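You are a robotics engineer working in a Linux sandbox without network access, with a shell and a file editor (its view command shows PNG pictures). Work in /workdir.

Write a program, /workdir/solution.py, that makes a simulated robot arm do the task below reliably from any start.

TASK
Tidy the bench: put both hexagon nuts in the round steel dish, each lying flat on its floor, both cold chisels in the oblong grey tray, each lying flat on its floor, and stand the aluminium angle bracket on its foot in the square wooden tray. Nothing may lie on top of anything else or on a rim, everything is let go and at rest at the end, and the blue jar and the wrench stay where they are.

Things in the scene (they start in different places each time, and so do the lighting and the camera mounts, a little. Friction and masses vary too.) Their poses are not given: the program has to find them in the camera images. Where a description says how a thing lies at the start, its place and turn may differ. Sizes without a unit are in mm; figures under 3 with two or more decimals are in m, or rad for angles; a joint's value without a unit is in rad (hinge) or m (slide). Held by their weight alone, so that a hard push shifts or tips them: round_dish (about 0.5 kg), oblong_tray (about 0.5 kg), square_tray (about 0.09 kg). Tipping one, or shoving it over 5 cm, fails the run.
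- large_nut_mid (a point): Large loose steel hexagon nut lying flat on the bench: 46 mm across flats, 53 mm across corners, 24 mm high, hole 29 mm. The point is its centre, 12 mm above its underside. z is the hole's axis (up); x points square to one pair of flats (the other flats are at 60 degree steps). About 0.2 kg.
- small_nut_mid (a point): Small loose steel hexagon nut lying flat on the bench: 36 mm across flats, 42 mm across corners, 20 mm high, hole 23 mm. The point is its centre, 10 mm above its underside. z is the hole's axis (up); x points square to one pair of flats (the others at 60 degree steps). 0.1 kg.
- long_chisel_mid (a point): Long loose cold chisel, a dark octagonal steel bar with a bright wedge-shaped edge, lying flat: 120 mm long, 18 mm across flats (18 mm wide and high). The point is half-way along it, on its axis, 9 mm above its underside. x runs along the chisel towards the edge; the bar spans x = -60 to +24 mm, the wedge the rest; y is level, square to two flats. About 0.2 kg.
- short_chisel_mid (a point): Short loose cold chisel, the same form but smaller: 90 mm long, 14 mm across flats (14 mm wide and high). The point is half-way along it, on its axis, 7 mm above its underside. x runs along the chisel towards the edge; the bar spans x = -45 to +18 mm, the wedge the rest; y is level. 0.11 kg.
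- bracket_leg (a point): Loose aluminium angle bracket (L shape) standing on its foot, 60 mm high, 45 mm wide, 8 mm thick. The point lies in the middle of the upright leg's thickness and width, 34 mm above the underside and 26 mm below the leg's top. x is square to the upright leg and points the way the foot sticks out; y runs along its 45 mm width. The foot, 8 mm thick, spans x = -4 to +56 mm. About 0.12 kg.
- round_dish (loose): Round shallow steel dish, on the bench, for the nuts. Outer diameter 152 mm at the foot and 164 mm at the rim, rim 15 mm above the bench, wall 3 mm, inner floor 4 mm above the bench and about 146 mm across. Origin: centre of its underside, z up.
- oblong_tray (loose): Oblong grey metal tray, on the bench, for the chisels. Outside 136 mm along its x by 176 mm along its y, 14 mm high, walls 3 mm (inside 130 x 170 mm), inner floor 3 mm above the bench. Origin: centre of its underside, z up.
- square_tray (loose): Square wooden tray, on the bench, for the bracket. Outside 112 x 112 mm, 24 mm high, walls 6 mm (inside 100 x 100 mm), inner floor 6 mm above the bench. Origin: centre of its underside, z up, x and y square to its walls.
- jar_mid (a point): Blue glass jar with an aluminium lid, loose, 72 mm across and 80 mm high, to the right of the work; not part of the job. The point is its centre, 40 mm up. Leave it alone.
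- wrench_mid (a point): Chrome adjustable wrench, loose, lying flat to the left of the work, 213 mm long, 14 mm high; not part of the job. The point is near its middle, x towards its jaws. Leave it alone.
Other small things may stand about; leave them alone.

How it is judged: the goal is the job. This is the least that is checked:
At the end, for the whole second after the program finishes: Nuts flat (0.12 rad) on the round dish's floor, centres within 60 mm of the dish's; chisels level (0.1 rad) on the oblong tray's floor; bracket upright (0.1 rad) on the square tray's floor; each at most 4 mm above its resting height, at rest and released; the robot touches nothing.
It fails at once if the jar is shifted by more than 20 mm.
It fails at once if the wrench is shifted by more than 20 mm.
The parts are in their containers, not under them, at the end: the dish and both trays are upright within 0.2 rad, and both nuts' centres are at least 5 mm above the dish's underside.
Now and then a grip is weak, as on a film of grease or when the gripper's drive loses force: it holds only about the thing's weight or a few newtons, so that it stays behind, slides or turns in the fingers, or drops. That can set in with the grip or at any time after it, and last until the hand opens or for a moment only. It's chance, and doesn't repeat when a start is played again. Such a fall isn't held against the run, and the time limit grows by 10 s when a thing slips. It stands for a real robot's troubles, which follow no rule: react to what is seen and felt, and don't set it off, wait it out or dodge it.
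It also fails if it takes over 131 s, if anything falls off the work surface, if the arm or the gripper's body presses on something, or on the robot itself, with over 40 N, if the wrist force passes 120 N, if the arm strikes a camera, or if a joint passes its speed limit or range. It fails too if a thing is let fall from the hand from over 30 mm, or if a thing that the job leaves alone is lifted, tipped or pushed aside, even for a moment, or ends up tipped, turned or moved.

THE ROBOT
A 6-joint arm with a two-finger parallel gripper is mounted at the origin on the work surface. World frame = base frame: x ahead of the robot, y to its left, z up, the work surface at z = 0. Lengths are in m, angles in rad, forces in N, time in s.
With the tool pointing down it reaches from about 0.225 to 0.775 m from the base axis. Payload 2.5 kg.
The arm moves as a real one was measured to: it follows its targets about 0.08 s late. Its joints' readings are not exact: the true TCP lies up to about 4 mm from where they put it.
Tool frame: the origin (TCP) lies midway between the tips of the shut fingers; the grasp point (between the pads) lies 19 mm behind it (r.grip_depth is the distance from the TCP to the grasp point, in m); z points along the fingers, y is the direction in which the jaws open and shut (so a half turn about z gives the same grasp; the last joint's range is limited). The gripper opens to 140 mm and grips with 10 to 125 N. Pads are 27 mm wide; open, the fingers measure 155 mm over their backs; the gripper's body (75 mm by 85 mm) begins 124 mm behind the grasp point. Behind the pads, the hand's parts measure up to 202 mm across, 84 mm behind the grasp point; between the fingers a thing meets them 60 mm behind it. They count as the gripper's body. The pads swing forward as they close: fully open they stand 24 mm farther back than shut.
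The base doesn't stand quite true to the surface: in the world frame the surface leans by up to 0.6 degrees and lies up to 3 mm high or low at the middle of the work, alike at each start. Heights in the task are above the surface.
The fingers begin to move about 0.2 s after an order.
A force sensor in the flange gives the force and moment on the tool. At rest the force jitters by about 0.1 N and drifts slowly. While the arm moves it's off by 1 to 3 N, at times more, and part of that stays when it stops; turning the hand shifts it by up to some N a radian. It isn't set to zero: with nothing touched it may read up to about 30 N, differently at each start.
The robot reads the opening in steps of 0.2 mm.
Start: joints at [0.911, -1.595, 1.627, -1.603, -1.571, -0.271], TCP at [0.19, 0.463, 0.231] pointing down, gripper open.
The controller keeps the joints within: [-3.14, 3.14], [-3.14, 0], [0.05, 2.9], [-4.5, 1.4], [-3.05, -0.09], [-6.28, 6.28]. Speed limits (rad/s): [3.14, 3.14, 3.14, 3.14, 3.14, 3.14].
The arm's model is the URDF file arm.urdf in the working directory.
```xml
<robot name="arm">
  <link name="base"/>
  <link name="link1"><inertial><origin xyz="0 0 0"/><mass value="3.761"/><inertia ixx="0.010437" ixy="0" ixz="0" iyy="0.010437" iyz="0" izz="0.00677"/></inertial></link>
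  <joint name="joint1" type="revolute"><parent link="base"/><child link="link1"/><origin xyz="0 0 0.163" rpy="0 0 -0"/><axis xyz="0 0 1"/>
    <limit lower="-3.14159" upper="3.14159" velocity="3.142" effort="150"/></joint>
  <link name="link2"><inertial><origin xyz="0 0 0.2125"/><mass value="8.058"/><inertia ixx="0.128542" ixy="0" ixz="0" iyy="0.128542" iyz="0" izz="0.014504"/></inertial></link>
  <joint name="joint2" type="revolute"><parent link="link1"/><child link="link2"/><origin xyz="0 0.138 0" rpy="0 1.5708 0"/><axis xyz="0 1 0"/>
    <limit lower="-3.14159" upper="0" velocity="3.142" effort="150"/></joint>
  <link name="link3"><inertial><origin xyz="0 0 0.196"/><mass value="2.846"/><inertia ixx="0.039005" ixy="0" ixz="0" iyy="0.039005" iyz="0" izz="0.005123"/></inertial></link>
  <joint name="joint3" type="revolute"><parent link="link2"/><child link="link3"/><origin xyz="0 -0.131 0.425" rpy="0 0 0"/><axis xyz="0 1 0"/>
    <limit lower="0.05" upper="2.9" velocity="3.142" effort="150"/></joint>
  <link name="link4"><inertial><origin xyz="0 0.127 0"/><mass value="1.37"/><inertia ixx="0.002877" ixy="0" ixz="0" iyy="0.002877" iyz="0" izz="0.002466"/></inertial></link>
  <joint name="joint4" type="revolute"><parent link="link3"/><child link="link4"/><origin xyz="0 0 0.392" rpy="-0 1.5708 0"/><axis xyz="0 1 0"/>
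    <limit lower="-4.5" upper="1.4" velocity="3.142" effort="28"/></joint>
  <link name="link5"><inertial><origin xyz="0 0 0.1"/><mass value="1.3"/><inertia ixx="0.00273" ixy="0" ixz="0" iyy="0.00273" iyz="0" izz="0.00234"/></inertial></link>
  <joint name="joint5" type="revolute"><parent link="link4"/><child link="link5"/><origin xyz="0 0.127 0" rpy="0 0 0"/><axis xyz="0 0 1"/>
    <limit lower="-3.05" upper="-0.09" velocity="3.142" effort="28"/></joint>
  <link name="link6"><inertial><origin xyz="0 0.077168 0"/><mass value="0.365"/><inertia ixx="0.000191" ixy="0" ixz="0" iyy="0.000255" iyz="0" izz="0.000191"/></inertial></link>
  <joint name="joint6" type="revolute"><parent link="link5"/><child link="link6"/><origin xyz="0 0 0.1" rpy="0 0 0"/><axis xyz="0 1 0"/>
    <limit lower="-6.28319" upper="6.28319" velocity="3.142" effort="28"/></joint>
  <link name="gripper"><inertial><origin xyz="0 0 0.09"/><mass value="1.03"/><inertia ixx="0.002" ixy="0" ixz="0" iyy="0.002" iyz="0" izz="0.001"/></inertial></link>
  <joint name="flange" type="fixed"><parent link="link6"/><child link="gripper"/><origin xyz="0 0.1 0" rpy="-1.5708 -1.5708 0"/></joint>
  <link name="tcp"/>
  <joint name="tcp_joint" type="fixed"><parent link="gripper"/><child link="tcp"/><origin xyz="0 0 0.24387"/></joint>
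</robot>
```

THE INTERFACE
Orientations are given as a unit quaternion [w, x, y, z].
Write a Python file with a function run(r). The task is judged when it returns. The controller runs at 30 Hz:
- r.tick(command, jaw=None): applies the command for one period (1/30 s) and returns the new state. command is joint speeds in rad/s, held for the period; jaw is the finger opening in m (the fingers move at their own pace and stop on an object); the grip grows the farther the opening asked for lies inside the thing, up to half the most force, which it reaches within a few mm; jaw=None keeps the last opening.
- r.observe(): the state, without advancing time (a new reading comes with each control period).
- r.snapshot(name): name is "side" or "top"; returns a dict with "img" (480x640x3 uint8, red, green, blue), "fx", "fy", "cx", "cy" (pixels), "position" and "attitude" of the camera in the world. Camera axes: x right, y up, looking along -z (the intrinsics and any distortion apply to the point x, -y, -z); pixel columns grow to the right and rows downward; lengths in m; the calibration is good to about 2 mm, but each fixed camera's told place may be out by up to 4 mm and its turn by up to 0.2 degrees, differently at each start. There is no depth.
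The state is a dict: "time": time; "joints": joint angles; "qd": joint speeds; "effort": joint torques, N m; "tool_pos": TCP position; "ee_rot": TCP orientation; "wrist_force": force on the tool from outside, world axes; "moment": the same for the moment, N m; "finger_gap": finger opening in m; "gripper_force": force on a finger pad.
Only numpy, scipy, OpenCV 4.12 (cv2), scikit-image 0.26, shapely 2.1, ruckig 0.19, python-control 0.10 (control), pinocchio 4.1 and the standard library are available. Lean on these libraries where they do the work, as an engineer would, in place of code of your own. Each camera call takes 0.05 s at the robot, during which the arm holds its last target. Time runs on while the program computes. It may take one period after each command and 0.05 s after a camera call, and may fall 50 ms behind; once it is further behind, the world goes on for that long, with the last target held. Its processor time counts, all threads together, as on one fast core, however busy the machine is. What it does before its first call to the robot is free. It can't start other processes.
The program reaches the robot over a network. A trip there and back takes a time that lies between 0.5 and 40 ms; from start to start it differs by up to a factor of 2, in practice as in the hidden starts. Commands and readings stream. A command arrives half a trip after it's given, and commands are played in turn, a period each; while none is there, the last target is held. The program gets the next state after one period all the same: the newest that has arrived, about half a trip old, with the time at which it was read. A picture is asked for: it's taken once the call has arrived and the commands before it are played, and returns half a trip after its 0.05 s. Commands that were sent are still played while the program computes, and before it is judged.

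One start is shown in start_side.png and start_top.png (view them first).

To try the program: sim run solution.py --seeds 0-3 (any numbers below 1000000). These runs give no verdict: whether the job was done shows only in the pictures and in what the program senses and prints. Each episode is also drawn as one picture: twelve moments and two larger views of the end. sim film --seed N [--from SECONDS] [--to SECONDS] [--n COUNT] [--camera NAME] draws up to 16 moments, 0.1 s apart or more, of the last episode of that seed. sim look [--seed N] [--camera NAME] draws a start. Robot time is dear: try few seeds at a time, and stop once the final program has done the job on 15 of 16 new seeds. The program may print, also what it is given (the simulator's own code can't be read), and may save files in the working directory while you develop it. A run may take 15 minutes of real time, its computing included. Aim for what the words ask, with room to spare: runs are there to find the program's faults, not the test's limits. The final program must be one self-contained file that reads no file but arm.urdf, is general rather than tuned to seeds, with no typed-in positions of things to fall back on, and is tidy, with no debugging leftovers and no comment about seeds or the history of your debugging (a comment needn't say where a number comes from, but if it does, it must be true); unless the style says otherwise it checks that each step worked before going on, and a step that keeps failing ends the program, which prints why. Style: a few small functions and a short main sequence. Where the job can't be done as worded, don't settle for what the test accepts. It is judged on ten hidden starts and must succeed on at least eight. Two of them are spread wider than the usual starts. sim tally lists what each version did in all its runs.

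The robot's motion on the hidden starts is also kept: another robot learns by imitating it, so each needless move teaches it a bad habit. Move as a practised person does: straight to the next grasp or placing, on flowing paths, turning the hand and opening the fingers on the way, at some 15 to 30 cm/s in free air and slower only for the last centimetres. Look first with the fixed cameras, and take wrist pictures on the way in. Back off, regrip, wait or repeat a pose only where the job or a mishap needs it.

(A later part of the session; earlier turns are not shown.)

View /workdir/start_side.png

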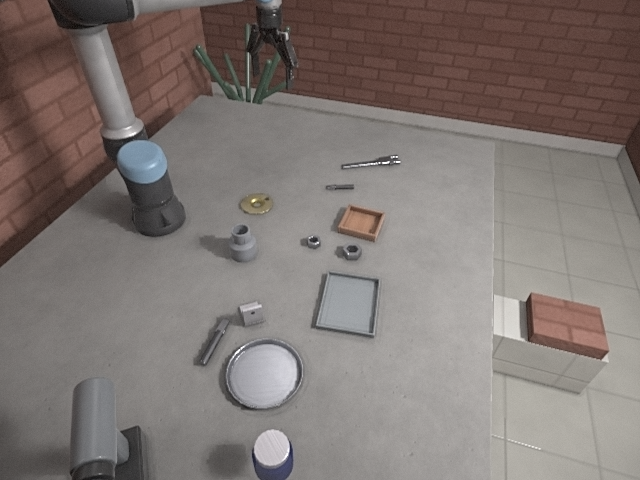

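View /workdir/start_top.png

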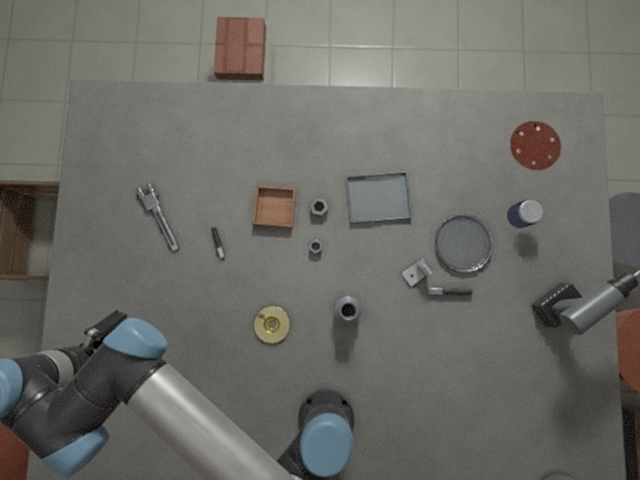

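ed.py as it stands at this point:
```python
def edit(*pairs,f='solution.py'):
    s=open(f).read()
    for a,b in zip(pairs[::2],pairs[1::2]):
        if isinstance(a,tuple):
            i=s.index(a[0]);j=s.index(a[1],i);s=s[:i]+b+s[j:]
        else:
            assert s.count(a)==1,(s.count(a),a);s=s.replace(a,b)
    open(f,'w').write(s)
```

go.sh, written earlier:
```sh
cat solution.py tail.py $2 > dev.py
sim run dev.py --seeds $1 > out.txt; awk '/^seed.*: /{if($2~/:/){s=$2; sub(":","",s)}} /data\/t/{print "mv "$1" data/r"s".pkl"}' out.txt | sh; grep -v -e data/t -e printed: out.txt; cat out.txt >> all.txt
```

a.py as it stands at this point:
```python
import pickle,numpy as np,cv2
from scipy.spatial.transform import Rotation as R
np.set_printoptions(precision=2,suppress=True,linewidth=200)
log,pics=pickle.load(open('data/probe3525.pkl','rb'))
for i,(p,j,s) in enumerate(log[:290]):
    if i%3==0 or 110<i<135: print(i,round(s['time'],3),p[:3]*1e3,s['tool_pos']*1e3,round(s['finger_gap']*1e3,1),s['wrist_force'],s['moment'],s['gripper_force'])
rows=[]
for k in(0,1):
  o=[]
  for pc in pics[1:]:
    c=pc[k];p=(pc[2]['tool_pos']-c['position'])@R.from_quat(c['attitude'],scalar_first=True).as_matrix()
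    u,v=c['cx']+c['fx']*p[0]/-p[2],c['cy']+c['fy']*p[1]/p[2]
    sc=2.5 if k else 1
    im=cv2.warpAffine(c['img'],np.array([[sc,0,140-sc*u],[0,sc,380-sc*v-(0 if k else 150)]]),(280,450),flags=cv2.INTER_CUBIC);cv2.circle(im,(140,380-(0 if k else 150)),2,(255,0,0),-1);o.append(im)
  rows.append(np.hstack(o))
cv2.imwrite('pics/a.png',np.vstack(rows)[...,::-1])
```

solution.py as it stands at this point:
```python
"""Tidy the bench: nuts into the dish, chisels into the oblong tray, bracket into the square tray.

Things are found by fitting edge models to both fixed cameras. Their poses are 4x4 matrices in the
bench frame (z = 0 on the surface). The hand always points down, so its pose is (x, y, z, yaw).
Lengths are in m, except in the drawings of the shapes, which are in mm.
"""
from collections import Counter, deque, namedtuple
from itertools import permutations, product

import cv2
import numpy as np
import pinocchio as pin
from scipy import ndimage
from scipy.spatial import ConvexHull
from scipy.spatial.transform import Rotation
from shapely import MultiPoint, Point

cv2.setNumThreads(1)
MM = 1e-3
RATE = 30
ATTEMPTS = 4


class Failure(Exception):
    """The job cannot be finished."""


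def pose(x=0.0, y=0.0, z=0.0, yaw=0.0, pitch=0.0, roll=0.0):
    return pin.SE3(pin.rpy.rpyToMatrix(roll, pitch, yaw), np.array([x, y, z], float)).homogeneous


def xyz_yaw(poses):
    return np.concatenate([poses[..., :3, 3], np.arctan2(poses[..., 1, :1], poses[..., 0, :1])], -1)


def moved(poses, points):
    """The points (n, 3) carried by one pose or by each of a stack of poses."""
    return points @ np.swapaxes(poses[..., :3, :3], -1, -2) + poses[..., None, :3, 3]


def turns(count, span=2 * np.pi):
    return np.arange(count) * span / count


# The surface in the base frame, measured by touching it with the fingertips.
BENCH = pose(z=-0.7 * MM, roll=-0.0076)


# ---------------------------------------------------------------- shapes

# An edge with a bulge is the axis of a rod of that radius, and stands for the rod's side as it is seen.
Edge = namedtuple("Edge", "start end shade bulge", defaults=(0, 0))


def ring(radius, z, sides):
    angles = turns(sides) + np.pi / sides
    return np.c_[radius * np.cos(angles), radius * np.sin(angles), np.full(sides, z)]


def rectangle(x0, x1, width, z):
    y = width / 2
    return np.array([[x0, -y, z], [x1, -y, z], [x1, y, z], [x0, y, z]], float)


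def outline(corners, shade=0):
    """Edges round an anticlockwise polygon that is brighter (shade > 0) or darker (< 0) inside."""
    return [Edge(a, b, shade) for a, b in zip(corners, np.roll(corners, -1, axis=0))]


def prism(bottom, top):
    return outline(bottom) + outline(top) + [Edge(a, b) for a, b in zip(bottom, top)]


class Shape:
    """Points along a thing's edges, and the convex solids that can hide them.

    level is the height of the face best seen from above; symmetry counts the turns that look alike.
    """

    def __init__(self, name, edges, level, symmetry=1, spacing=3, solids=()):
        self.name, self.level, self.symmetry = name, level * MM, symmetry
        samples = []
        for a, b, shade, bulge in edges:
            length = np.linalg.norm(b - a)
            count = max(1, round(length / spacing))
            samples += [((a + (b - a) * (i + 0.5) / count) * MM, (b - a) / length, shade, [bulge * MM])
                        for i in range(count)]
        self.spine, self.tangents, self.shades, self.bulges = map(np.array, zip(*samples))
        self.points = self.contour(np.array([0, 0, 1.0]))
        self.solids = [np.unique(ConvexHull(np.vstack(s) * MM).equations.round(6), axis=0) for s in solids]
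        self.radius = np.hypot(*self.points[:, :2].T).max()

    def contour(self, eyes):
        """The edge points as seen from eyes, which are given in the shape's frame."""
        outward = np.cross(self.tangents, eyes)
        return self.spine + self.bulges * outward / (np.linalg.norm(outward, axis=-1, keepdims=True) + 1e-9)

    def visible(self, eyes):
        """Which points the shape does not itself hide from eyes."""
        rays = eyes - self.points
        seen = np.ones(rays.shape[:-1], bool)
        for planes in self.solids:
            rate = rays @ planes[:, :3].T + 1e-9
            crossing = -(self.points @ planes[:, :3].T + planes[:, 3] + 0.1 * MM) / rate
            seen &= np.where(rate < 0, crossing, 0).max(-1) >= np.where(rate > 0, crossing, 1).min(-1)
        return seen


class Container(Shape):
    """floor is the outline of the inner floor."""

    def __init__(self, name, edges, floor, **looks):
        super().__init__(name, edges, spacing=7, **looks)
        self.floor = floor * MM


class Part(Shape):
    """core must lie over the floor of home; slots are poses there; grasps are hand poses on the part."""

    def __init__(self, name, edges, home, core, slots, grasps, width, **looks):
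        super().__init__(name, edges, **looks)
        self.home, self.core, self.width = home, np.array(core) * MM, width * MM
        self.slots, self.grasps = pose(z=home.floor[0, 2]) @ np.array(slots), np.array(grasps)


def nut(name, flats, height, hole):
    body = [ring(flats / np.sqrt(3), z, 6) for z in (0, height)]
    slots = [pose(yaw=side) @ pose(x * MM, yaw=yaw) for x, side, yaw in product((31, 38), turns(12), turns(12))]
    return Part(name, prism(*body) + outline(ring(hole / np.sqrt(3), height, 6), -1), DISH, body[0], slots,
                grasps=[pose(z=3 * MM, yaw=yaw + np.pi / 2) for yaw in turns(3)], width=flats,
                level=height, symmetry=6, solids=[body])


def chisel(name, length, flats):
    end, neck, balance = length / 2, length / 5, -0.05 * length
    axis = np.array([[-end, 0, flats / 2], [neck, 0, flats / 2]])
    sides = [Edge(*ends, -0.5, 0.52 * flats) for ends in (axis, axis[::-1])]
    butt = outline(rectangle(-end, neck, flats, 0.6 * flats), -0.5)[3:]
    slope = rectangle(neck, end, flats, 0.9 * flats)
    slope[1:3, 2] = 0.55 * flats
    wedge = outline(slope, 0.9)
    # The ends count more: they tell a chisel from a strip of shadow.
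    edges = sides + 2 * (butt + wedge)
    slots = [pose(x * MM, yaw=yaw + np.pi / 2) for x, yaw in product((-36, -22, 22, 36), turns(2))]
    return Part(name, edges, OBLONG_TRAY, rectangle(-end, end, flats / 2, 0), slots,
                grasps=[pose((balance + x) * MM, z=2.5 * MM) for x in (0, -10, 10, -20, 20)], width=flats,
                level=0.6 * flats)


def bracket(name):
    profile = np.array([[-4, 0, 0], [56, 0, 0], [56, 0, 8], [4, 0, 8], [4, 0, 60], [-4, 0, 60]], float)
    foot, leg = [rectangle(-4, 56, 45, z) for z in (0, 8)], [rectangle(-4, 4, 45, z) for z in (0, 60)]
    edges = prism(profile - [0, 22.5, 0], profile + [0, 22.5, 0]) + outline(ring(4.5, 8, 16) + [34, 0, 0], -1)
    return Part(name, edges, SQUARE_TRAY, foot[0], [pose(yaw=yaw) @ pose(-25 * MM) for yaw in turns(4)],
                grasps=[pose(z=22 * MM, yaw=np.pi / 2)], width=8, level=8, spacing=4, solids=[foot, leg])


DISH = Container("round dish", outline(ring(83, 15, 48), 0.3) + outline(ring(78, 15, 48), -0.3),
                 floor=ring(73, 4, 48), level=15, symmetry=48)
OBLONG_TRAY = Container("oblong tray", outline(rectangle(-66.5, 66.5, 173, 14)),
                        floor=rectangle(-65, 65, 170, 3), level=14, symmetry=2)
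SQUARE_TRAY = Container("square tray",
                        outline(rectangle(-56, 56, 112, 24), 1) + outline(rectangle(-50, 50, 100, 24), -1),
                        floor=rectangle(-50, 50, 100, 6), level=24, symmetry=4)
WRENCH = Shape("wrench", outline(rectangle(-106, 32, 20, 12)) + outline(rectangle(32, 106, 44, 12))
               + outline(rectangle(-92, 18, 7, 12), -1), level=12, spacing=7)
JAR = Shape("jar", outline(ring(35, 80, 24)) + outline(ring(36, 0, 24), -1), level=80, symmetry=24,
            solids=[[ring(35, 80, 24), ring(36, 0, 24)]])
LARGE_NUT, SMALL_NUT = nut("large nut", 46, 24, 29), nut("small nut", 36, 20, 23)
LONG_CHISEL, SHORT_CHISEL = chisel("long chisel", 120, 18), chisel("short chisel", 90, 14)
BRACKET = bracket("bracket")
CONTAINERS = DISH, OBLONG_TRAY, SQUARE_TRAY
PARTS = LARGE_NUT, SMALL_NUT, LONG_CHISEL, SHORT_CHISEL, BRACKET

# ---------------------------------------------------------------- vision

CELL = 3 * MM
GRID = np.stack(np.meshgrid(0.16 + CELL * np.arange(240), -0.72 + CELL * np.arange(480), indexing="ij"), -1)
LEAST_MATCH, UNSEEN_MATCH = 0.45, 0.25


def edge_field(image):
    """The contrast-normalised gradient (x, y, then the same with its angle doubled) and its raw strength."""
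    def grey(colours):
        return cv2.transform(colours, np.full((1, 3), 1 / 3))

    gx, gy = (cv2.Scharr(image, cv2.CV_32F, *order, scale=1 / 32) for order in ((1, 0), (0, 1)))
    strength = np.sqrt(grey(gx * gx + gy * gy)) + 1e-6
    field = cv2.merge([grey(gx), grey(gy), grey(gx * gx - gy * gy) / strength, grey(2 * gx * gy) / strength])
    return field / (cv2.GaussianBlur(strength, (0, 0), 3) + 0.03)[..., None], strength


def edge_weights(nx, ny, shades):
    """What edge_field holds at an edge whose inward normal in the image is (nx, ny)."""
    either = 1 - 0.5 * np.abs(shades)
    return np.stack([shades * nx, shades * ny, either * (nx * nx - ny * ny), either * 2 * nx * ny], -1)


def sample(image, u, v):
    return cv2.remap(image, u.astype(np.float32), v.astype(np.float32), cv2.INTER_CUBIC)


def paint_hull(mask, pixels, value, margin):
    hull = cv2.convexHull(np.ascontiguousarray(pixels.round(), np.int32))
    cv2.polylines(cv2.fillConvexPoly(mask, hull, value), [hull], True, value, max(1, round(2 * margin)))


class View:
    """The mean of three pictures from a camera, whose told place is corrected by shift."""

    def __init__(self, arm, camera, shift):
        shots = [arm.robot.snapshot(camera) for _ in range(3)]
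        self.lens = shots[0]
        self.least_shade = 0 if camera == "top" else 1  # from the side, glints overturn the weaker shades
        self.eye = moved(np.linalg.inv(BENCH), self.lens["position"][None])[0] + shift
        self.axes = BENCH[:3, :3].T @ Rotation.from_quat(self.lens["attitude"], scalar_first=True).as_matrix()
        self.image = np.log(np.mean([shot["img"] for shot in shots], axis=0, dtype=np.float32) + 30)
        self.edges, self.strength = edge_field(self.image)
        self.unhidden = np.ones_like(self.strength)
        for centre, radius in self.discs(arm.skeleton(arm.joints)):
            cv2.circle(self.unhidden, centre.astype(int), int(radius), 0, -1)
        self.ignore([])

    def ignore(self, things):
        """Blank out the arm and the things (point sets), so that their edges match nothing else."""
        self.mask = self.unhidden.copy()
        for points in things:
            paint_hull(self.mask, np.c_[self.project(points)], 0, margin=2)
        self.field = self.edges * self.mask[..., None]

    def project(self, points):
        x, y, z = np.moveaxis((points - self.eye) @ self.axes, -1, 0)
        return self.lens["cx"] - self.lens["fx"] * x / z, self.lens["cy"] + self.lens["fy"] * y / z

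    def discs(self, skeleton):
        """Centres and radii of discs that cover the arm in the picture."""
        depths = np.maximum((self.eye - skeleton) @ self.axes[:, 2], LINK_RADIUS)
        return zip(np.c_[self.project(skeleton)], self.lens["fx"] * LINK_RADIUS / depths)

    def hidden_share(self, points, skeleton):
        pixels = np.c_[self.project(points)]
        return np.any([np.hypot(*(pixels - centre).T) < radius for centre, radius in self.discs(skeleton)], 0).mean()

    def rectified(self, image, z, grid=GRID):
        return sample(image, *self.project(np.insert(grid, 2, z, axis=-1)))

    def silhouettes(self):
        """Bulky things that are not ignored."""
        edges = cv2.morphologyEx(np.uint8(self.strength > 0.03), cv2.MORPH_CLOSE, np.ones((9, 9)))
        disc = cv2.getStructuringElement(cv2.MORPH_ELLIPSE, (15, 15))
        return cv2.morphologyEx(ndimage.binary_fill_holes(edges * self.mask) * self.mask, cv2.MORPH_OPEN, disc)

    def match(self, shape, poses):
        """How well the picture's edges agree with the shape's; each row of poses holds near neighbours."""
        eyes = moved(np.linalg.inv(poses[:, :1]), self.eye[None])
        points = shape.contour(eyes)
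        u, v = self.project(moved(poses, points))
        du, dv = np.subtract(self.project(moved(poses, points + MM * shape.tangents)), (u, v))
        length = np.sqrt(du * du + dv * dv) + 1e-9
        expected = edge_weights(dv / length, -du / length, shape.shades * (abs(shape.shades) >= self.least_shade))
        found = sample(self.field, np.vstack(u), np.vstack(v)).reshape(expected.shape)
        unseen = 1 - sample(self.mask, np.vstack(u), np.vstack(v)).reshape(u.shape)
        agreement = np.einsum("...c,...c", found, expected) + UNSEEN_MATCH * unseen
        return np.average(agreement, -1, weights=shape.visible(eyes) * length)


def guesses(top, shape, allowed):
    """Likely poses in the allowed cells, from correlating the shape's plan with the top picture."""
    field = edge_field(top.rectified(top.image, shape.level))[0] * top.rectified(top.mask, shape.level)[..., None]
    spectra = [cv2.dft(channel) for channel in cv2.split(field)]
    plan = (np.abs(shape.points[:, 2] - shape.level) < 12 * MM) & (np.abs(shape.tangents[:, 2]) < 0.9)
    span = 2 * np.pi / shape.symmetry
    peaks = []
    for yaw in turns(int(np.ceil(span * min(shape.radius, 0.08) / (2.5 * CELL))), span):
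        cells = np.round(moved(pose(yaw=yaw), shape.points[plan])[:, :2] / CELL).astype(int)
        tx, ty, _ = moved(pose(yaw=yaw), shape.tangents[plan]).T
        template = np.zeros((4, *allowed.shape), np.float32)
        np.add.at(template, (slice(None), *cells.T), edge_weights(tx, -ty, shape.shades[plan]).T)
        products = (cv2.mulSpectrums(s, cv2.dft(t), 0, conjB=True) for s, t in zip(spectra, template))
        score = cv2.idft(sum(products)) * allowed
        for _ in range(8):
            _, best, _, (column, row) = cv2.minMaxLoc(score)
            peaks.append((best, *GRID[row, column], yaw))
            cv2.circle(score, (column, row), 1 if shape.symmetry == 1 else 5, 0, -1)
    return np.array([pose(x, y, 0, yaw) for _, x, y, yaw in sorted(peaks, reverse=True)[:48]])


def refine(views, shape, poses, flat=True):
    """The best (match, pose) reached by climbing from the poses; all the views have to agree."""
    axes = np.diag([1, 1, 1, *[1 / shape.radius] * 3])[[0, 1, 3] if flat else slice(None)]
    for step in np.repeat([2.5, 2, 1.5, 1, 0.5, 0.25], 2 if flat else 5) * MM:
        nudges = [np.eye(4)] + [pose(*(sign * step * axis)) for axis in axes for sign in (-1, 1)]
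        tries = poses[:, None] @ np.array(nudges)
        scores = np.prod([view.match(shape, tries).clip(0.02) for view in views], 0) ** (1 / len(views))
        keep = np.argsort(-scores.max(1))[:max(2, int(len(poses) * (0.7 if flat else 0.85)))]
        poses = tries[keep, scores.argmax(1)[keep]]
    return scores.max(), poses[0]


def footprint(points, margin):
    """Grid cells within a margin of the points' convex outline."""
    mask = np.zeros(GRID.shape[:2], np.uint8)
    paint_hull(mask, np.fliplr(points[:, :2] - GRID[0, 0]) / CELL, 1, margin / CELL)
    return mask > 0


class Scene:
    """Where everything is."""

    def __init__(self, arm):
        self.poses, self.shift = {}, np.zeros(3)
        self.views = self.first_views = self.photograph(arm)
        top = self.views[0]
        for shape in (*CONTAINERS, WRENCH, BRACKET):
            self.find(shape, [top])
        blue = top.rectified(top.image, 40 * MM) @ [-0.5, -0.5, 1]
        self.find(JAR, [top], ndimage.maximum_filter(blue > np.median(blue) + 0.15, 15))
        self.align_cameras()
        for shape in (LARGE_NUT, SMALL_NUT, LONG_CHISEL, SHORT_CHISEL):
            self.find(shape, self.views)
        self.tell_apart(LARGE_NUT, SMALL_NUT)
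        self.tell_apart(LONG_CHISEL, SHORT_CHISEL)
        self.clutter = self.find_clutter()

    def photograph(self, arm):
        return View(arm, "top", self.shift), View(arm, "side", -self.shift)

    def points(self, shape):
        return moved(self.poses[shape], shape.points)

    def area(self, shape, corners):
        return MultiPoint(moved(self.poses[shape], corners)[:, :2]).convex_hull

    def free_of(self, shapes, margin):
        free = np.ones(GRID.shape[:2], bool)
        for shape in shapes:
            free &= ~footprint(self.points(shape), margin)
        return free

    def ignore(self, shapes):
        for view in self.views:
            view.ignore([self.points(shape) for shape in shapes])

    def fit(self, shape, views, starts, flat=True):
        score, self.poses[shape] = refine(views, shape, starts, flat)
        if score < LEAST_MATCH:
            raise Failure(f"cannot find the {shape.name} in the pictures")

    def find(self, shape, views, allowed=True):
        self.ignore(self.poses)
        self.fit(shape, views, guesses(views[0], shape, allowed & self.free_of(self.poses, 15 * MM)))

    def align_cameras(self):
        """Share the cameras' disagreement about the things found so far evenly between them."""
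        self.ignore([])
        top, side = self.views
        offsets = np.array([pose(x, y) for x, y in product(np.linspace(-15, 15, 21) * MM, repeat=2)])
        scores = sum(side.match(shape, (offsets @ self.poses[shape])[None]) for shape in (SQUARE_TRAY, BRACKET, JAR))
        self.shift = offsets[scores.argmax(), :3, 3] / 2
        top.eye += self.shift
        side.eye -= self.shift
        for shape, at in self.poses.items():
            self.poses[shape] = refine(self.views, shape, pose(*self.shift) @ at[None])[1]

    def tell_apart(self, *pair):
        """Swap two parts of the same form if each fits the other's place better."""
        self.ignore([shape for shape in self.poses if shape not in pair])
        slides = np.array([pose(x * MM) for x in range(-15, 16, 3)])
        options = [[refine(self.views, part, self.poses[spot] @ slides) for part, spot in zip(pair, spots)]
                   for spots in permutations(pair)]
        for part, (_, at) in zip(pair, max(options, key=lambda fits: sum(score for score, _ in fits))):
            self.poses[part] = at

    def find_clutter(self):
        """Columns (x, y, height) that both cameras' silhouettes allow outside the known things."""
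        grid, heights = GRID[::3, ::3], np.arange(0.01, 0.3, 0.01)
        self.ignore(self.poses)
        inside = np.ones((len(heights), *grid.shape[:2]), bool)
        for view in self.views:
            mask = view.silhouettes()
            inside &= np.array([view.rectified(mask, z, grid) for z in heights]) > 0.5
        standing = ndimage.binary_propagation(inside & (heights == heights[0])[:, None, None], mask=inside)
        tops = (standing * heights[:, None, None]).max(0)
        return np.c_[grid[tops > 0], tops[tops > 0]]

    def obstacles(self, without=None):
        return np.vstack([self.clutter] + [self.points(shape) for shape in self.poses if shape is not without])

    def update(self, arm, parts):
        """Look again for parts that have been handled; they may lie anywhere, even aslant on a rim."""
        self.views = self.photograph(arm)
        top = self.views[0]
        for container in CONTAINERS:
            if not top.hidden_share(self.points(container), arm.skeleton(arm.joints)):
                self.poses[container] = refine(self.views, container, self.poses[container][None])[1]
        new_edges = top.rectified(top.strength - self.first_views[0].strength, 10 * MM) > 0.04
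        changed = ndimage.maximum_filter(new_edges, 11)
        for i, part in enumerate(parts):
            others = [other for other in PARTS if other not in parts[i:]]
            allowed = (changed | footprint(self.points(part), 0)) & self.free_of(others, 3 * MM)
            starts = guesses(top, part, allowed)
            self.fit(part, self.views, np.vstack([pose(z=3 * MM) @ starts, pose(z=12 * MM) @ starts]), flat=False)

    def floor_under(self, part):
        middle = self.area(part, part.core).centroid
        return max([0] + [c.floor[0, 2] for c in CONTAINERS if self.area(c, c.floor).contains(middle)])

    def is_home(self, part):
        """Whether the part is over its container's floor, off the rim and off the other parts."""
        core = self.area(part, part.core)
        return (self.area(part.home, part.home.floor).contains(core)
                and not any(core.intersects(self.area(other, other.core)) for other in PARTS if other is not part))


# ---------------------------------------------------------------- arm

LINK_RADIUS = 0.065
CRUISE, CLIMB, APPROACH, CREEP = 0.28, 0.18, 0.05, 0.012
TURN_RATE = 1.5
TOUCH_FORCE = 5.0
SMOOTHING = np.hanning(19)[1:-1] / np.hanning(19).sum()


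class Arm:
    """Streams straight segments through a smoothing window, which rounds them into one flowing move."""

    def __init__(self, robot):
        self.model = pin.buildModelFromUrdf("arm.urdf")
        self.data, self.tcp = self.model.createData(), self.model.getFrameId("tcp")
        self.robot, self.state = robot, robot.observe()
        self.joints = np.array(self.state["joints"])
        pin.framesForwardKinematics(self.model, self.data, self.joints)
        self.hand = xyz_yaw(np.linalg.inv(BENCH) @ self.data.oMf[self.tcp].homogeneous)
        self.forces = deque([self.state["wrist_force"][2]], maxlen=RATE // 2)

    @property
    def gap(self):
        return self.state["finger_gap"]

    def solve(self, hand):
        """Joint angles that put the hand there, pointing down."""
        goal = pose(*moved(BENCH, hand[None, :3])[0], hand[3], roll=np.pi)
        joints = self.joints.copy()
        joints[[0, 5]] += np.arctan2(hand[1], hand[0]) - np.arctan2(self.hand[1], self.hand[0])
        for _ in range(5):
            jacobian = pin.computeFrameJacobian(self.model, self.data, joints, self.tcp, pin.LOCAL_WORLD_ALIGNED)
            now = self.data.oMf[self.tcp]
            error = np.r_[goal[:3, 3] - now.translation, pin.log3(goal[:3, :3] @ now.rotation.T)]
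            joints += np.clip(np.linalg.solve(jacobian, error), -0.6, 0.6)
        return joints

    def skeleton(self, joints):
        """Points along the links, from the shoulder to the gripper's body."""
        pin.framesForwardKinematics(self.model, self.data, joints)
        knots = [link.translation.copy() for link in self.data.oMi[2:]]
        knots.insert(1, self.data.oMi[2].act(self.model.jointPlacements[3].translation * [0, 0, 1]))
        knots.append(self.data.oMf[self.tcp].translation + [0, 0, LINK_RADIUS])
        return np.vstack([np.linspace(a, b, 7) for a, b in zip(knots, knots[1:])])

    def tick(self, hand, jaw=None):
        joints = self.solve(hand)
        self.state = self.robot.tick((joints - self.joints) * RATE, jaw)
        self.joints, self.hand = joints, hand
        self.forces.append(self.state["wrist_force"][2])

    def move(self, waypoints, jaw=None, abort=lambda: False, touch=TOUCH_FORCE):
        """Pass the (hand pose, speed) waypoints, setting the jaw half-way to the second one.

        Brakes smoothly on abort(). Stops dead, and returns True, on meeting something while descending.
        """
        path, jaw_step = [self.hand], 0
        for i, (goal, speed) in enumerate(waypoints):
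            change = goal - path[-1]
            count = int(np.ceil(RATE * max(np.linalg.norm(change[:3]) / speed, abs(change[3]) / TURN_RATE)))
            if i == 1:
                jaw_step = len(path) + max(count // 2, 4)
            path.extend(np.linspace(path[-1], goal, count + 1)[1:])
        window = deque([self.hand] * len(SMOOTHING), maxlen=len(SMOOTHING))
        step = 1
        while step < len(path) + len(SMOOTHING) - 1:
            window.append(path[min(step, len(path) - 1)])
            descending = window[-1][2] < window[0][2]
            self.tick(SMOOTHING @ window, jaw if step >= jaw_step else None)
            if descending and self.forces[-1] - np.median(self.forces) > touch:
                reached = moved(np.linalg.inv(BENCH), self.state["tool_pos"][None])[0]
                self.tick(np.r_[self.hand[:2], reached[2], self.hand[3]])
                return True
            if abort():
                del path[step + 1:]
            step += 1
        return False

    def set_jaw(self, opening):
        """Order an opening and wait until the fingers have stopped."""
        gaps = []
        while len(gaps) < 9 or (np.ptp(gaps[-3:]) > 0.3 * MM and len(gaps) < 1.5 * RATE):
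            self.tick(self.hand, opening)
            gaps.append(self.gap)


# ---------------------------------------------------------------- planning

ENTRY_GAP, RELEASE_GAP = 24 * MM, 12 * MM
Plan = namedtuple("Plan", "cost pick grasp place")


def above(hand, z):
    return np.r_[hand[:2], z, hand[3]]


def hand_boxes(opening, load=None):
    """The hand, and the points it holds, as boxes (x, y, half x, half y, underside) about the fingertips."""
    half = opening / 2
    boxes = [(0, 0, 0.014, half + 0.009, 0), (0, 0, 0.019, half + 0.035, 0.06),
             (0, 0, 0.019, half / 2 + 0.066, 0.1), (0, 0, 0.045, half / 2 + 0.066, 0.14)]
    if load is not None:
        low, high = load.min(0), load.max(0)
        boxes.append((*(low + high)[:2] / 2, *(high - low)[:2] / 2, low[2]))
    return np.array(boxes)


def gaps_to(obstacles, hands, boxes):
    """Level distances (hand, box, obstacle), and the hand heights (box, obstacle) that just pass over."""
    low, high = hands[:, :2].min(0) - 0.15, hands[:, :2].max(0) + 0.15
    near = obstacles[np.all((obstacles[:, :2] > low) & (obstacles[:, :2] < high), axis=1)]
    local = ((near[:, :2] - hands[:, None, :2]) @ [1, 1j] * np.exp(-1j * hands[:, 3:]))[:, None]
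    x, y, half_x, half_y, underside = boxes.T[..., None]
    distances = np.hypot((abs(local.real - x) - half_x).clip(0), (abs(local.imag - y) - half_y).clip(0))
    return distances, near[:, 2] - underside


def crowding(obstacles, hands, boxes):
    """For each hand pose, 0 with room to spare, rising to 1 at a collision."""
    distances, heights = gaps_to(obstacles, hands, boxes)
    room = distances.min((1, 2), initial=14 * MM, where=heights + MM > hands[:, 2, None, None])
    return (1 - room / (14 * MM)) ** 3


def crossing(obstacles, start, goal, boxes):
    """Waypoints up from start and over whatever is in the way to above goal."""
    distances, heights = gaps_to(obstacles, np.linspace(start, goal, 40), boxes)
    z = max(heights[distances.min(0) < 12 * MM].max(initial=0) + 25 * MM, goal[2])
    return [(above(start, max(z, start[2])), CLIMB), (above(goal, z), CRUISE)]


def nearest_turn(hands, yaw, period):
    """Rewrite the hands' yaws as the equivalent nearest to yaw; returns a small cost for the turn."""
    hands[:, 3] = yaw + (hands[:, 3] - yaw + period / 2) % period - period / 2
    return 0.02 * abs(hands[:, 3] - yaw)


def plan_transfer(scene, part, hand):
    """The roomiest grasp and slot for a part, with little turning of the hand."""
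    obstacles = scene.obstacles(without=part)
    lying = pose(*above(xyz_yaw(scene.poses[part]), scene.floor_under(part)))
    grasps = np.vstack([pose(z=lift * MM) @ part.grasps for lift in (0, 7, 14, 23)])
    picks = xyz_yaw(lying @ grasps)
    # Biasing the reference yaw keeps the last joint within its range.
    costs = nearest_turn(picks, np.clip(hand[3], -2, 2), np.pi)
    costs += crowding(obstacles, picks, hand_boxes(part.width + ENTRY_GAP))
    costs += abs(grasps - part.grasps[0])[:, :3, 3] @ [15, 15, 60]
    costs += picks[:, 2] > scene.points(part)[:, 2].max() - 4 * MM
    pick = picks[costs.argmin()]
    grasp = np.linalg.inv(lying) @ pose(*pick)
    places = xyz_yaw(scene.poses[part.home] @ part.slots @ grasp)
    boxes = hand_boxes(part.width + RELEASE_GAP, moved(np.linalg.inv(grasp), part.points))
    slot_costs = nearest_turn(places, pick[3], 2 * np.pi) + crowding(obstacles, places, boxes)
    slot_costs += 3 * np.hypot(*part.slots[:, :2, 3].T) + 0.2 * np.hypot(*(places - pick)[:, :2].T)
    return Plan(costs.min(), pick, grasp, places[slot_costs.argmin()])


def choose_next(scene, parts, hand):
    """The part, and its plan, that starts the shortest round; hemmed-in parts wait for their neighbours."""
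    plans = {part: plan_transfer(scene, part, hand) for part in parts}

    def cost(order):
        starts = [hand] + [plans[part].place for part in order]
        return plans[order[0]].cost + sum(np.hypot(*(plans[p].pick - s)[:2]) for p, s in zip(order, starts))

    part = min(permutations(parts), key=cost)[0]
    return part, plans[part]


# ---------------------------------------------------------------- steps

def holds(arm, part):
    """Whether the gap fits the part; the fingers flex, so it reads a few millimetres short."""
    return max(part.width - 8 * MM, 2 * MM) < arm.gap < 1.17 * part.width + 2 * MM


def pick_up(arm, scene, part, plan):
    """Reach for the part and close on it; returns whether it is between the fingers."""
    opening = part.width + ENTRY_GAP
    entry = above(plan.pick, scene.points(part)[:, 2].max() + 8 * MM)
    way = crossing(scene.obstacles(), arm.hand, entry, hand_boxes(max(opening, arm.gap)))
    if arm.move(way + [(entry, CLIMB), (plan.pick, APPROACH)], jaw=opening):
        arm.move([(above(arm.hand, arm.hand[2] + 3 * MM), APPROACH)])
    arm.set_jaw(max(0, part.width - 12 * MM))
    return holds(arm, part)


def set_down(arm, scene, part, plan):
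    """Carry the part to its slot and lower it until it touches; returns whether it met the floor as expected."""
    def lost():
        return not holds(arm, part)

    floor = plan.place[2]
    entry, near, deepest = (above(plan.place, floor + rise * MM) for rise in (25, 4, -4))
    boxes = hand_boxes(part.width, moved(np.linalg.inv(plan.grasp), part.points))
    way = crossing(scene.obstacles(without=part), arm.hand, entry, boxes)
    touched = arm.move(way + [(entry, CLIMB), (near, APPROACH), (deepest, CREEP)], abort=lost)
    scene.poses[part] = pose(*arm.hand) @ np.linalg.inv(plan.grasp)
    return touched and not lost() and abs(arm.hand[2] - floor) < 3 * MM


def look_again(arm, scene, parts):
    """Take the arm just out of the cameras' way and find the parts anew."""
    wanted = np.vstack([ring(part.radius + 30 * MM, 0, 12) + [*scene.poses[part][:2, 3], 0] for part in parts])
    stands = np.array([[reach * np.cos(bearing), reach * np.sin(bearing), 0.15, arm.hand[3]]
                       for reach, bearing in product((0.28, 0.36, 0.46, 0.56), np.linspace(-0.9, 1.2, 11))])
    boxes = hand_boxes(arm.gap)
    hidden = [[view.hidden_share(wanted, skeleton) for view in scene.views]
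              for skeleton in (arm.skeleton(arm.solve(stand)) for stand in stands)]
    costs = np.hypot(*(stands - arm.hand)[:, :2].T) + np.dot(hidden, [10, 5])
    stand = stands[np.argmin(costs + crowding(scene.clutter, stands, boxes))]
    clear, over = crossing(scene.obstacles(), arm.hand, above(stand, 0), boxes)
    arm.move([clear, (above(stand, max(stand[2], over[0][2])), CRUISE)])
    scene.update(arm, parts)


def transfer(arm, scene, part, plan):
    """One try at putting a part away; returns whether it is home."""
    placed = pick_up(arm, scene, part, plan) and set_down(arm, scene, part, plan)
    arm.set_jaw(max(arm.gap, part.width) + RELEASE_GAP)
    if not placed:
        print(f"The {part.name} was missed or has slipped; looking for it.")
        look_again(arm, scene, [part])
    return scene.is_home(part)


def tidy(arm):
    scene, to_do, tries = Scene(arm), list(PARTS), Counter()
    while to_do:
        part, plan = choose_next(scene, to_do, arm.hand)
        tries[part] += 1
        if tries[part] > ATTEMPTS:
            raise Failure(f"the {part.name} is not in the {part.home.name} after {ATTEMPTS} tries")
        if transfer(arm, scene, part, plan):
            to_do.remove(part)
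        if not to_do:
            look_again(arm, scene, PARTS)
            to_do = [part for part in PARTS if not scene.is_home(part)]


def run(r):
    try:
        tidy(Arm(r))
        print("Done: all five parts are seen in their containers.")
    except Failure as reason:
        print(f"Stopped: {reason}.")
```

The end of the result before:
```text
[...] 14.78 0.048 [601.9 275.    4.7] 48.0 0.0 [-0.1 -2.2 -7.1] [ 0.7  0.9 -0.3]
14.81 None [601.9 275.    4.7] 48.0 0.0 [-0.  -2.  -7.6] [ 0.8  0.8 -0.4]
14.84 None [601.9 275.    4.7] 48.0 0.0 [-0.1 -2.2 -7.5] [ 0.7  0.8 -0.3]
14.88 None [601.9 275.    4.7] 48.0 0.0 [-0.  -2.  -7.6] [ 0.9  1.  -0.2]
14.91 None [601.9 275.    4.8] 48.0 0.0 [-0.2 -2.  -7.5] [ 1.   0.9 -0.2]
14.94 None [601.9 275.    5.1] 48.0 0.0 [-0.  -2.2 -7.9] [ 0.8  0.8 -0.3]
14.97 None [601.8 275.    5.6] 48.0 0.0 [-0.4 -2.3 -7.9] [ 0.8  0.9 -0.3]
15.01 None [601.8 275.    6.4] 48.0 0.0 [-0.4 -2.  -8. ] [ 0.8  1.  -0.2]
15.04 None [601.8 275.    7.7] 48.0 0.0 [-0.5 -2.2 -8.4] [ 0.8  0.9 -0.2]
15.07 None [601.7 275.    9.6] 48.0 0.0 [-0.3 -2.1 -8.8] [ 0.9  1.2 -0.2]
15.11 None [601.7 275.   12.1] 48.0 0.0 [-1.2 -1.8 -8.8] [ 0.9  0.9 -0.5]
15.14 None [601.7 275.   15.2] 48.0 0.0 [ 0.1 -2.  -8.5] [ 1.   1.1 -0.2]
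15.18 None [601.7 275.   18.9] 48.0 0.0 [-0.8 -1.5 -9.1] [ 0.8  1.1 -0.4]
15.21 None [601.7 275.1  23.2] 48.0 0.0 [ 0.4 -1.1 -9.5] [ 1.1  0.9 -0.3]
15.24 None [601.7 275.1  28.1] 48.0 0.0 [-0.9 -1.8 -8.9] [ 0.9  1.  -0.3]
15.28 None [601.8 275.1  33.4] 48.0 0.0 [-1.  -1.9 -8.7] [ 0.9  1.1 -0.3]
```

```bash
cd /workdir; python3 - <<'E'
from ed import edit
edit(("    def fit(self","    def align_cameras"),'''    def accept(self, shape, score, at):
        if score < LEAST_MATCH:
            raise Failure(f"cannot find the {shape.name} in the pictures")
        self.poses[shape] = at

    def find(self, shape, views, allowed=True):
        self.ignore(self.poses)
        starts = guesses(views[0], shape, allowed & self.free_of(self.poses, 15 * MM))
        self.accept(shape, *refine(views, shape, starts))

''',
("            starts = guesses(top, part, allowed)","    def is_home"),'''            self.ignore(others + [WRENCH, JAR])
            starts = np.array([self.laid_flat(part, at) for at in guesses(top, part, allowed)])
            score, at = refine(self.views, part, starts)
            if score < GOOD_MATCH or self.on_rim(part, at):
                raised = np.vstack([pose(z=z * MM) @ starts[::2] for z in (3, 10, 18)])
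                slant_score, slant_at = refine(self.views, part, raised, flat=False)
                if slant_score > 1.2 * score:
                    score, at = slant_score, slant_at
            self.accept(part, score, at)

    def laid_flat(self, part, at):
        """The pose of the part if it lay level on whichever floor is under it."""
        middle = area(at, part.core).centroid
        floors = [c.floor[0, 2] for c in CONTAINERS if area(self.poses[c], c.floor).contains(middle)]
        return pose(*above(xyz_yaw(at), max(floors, default=0)))

    def on_rim(self, part, at):
        return any(area(self.poses[c], c.points).boundary.intersects(area(at, part.core)) for c in CONTAINERS)

''',
("        core = self.area(part, part.core)","\n\n# ---------------------------------------------------------------- arm"),'''        core = area(self.poses[part], part.core)
        others = [area(self.poses[other], other.core) for other in PARTS if other is not part]
        return area(self.poses[part.home], part.home.floor).contains(core) and not any(core.intersects(others))
''',
("    def area(self","    def free_of"),"",
"class Scene:","def area(at, corners):\n    return MultiPoint(moved(at, corners)[:, :2]).convex_hull\n\n\nclass Scene:",
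"def above(hand, z):\n    return np.r_[hand[:2], z, hand[3]]\n\n\n","",
"def turns(","def above(hand, z):\n    return np.r_[hand[:2], z, hand[3]]\n\n\ndef turns(",
"LEAST_MATCH, UNSEEN_MATCH = 0.45, 0.25","GOOD_MATCH, LEAST_MATCH, UNSEEN_MATCH = 0.95, 0.45, 0.25",
"MultiPoint, Point","MultiPoint",
("def holds(","def pick_up"),'''def squeeze(part):
    """The opening to ask for to grip the part firmly."""
    return max(0, part.width - 12 * MM)


def holds(arm, part):
    return arm.gap > squeeze(part) + 2 * MM


''',"arm.set_jaw(max(0, part.width - 12 * MM))","arm.set_jaw(squeeze(part))",
"    arm.set_jaw(max(arm.gap, part.width) + RELEASE_GAP)\n","    if holds(arm, part) or arm.hand[2] < 30 * MM:\n        arm.set_jaw(max(arm.gap, part.width) + RELEASE_GAP)\n")
E
cat > drop.py <<'E'

_sd=set_down;_done=set()
def set_down(arm,scene,part,plan):
    if part not in _done:
        _done.add(part);rim=area(scene.poses[part.home],part.home.points);d=np.random.uniform(.05,.11);on=[]
        def hook(j):
            if arm.hand[2]>plan.pick[2]+.03 and rim.distance(MultiPoint([arm.hand[:2]]))<d: on.append(1)
            return part.width+.008 if 0<len(on)<5 else squeeze(part) if on else j
        arm.robot.hook=hook
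    o=_sd(arm,scene,part,plan);arm.robot.hook=None;return o
E
cat > lk.py <<'E'
from solution import *
import pickle,sys
N={p.name:p for p in PARTS};ims=[]
for s in sys.argv[1:]:
    log,pics,ev=pickle.load(open(f'data/r{s}.pkl','rb'))
    for name,t0,t1,n,old,new,parts in ev:
        if name!='look_again' or len(parts)>1: continue
        c=N[parts[0]];P=moved(new[c.name],c.points)
        for sh in pics[n-6:n-3],pics[n-3:n]:
            L=sh[0][1];p=(moved(BENCH,P)-L['position'])@Rotation.from_quat(L['attitude'],scalar_first=True).as_matrix()
            u,w=L['cx']-L['fx']*p[:,0]/p[:,2],L['cy']+L['fy']*p[:,1]/p[:,2];k=3.2
            im=cv2.warpAffine(np.clip(np.mean([x[1]['img'] for x in sh],0)*1.3,0,255).astype('u1'),np.array([[k,0,120-k*u.mean()],[0,k,120-k*w.mean()]]),(240,240),flags=cv2.INTER_CUBIC)
            for a,b in zip(u,w):cv2.circle(im,(round(120+k*(a-u.mean())),round(120+k*(b-w.mean()))),0,(255,0,0))
            cv2.putText(im,f'{s} {t1:.1f} {c.name}',(2,12),0,.45,(0,255,255));ims.append(im)
ims+=[ims[0]*0]*(-len(ims)%8)
cv2.imwrite('pics/a.png',np.vstack([np.hstack(ims[i:i+8]) for i in range(0,len(ims),8)])[...,::-1])
E
sh go.sh 4-7 drop.py; python3 lk.py 4 5 6 7
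```

View /workdir/pics/a.png

```text
seed 4: stopped at 0.31 s: the program stopped with an error, or used up its computing time (0.31 s)
  peaks (forces smoothed over 0.04 s; joint_speed as a share of its limit): {'wrist_N': 0.02, 'joint_speed': 0.0}
    Traceback (most recent call last):
      File "/workdir/dev.py", line 706, in run
        try:_run(s)
            ~~~~^^^
      File "/workdir/dev.py", line 676, in run
        tidy(Arm(r))
        ~~~~^^^^^^^^
      File "/workdir/dev.py", line 663, in tidy
        part, plan = choose_next(scene, to_do, arm.hand)
                     ~~~~~~~~~~~^^^^^^^^^^^^^^^^^^^^^^^^
      File "/workdir/dev.py", line 588, in choose_next
        plans = {part: plan_transfer(scene, part, hand) for part in parts}
                       ~~~~~~~~~~~~~^^^^^^^^^^^^^^^^^^^
      File "/workdir/dev.py", line 569, in plan_transfer
        lying = pose(*above(xyz_yaw(scene.poses[part]), scene.floor_under(part)))
                                                        ^^^^^^^^^^^^^^^^^
    AttributeError: 'Scene' object has no attribute 'floor_under'
seed 5: stopped at 0.35 s: the program stopped with an error, or used up its computing time (0.35 s, 0.05 s of it while the program computed)
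  peaks (forces smoothed over 0.04 s; joint_speed as a share of its limit): {'wrist_N': 0.02, 'joint_speed': 0.0}
    Traceback (most recent call last):
      File "/workdir/dev.py", line 706, in run
        try:_run(s)
            ~~~~^^^
      File "/workdir/dev.py", line 676, in run
        tidy(Arm(r))
        ~~~~^^^^^^^^
      File "/workdir/dev.py", line 663, in tidy
        part, plan = choose_next(scene, to_do, arm.hand)
                     ~~~~~~~~~~~^^^^^^^^^^^^^^^^^^^^^^^^
      File "/workdir/dev.py", line 588, in choose_next
        plans = {part: plan_transfer(scene, part, hand) for part in parts}
                       ~~~~~~~~~~~~~^^^^^^^^^^^^^^^^^^^
      File "/workdir/dev.py", line 569, in plan_transfer
        lying = pose(*above(xyz_yaw(scene.poses[part]), scene.floor_under(part)))
                                                        ^^^^^^^^^^^^^^^^^
    AttributeError: 'Scene' object has no attribute 'floor_under'
seed 6: stopped at 0.30 s: the program stopped with an error, or used up its computing time (0.3 s)
  peaks (forces smoothed over 0.04 s; joint_speed as a share of its limit): {'wrist_N': 0.02, 'joint_speed': 0.0}
    Traceback (most recent call last):
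      File "/workdir/dev.py", line 706, in run
        try:_run(s)
            ~~~~^^^
      File "/workdir/dev.py", line 676, in run
        tidy(Arm(r))
        ~~~~^^^^^^^^
      File "/workdir/dev.py", line 663, in tidy
        part, plan = choose_next(scene, to_do, arm.hand)
                     ~~~~~~~~~~~^^^^^^^^^^^^^^^^^^^^^^^^
      File "/workdir/dev.py", line 588, in choose_next
        plans = {part: plan_transfer(scene, part, hand) for part in parts}
                       ~~~~~~~~~~~~~^^^^^^^^^^^^^^^^^^^
      File "/workdir/dev.py", line 569, in plan_transfer
        lying = pose(*above(xyz_yaw(scene.poses[part]), scene.floor_under(part)))
                                                        ^^^^^^^^^^^^^^^^^
    AttributeError: 'Scene' object has no attribute 'floor_under'
seed 7: stopped at 0.30 s: the program stopped with an error, or used up its computing time (0.3 s)
  peaks (forces smoothed over 0.04 s; joint_speed as a share of its limit): {'wrist_N': 0.02, 'joint_speed': 0.0}
    Traceback (most recent call last):
      File "/workdir/dev.py", line 706, in run
        try:_run(s)
            ~~~~^^^
      File "/workdir/dev.py", line 676, in run
        tidy(Arm(r))
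        ~~~~^^^^^^^^
      File "/workdir/dev.py", line 663, in tidy
        part, plan = choose_next(scene, to_do, arm.hand)
                     ~~~~~~~~~~~^^^^^^^^^^^^^^^^^^^^^^^^
      File "/workdir/dev.py", line 588, in choose_next
        plans = {part: plan_transfer(scene, part, hand) for part in parts}
                       ~~~~~~~~~~~~~^^^^^^^^^^^^^^^^^^^
      File "/workdir/dev.py", line 569, in plan_transfer
        lying = pose(*above(xyz_yaw(scene.poses[part]), scene.floor_under(part)))
                                                        ^^^^^^^^^^^^^^^^^
    AttributeError: 'Scene' object has no attribute 'floor_under'
4 run
Traceback (most recent call last):
  File "/workdir/lk.py", line 15, in <module>
    ims+=[ims[0]*0]*(-len(ims)%8)
          ~~~^^^
IndexError: list index out of range
```

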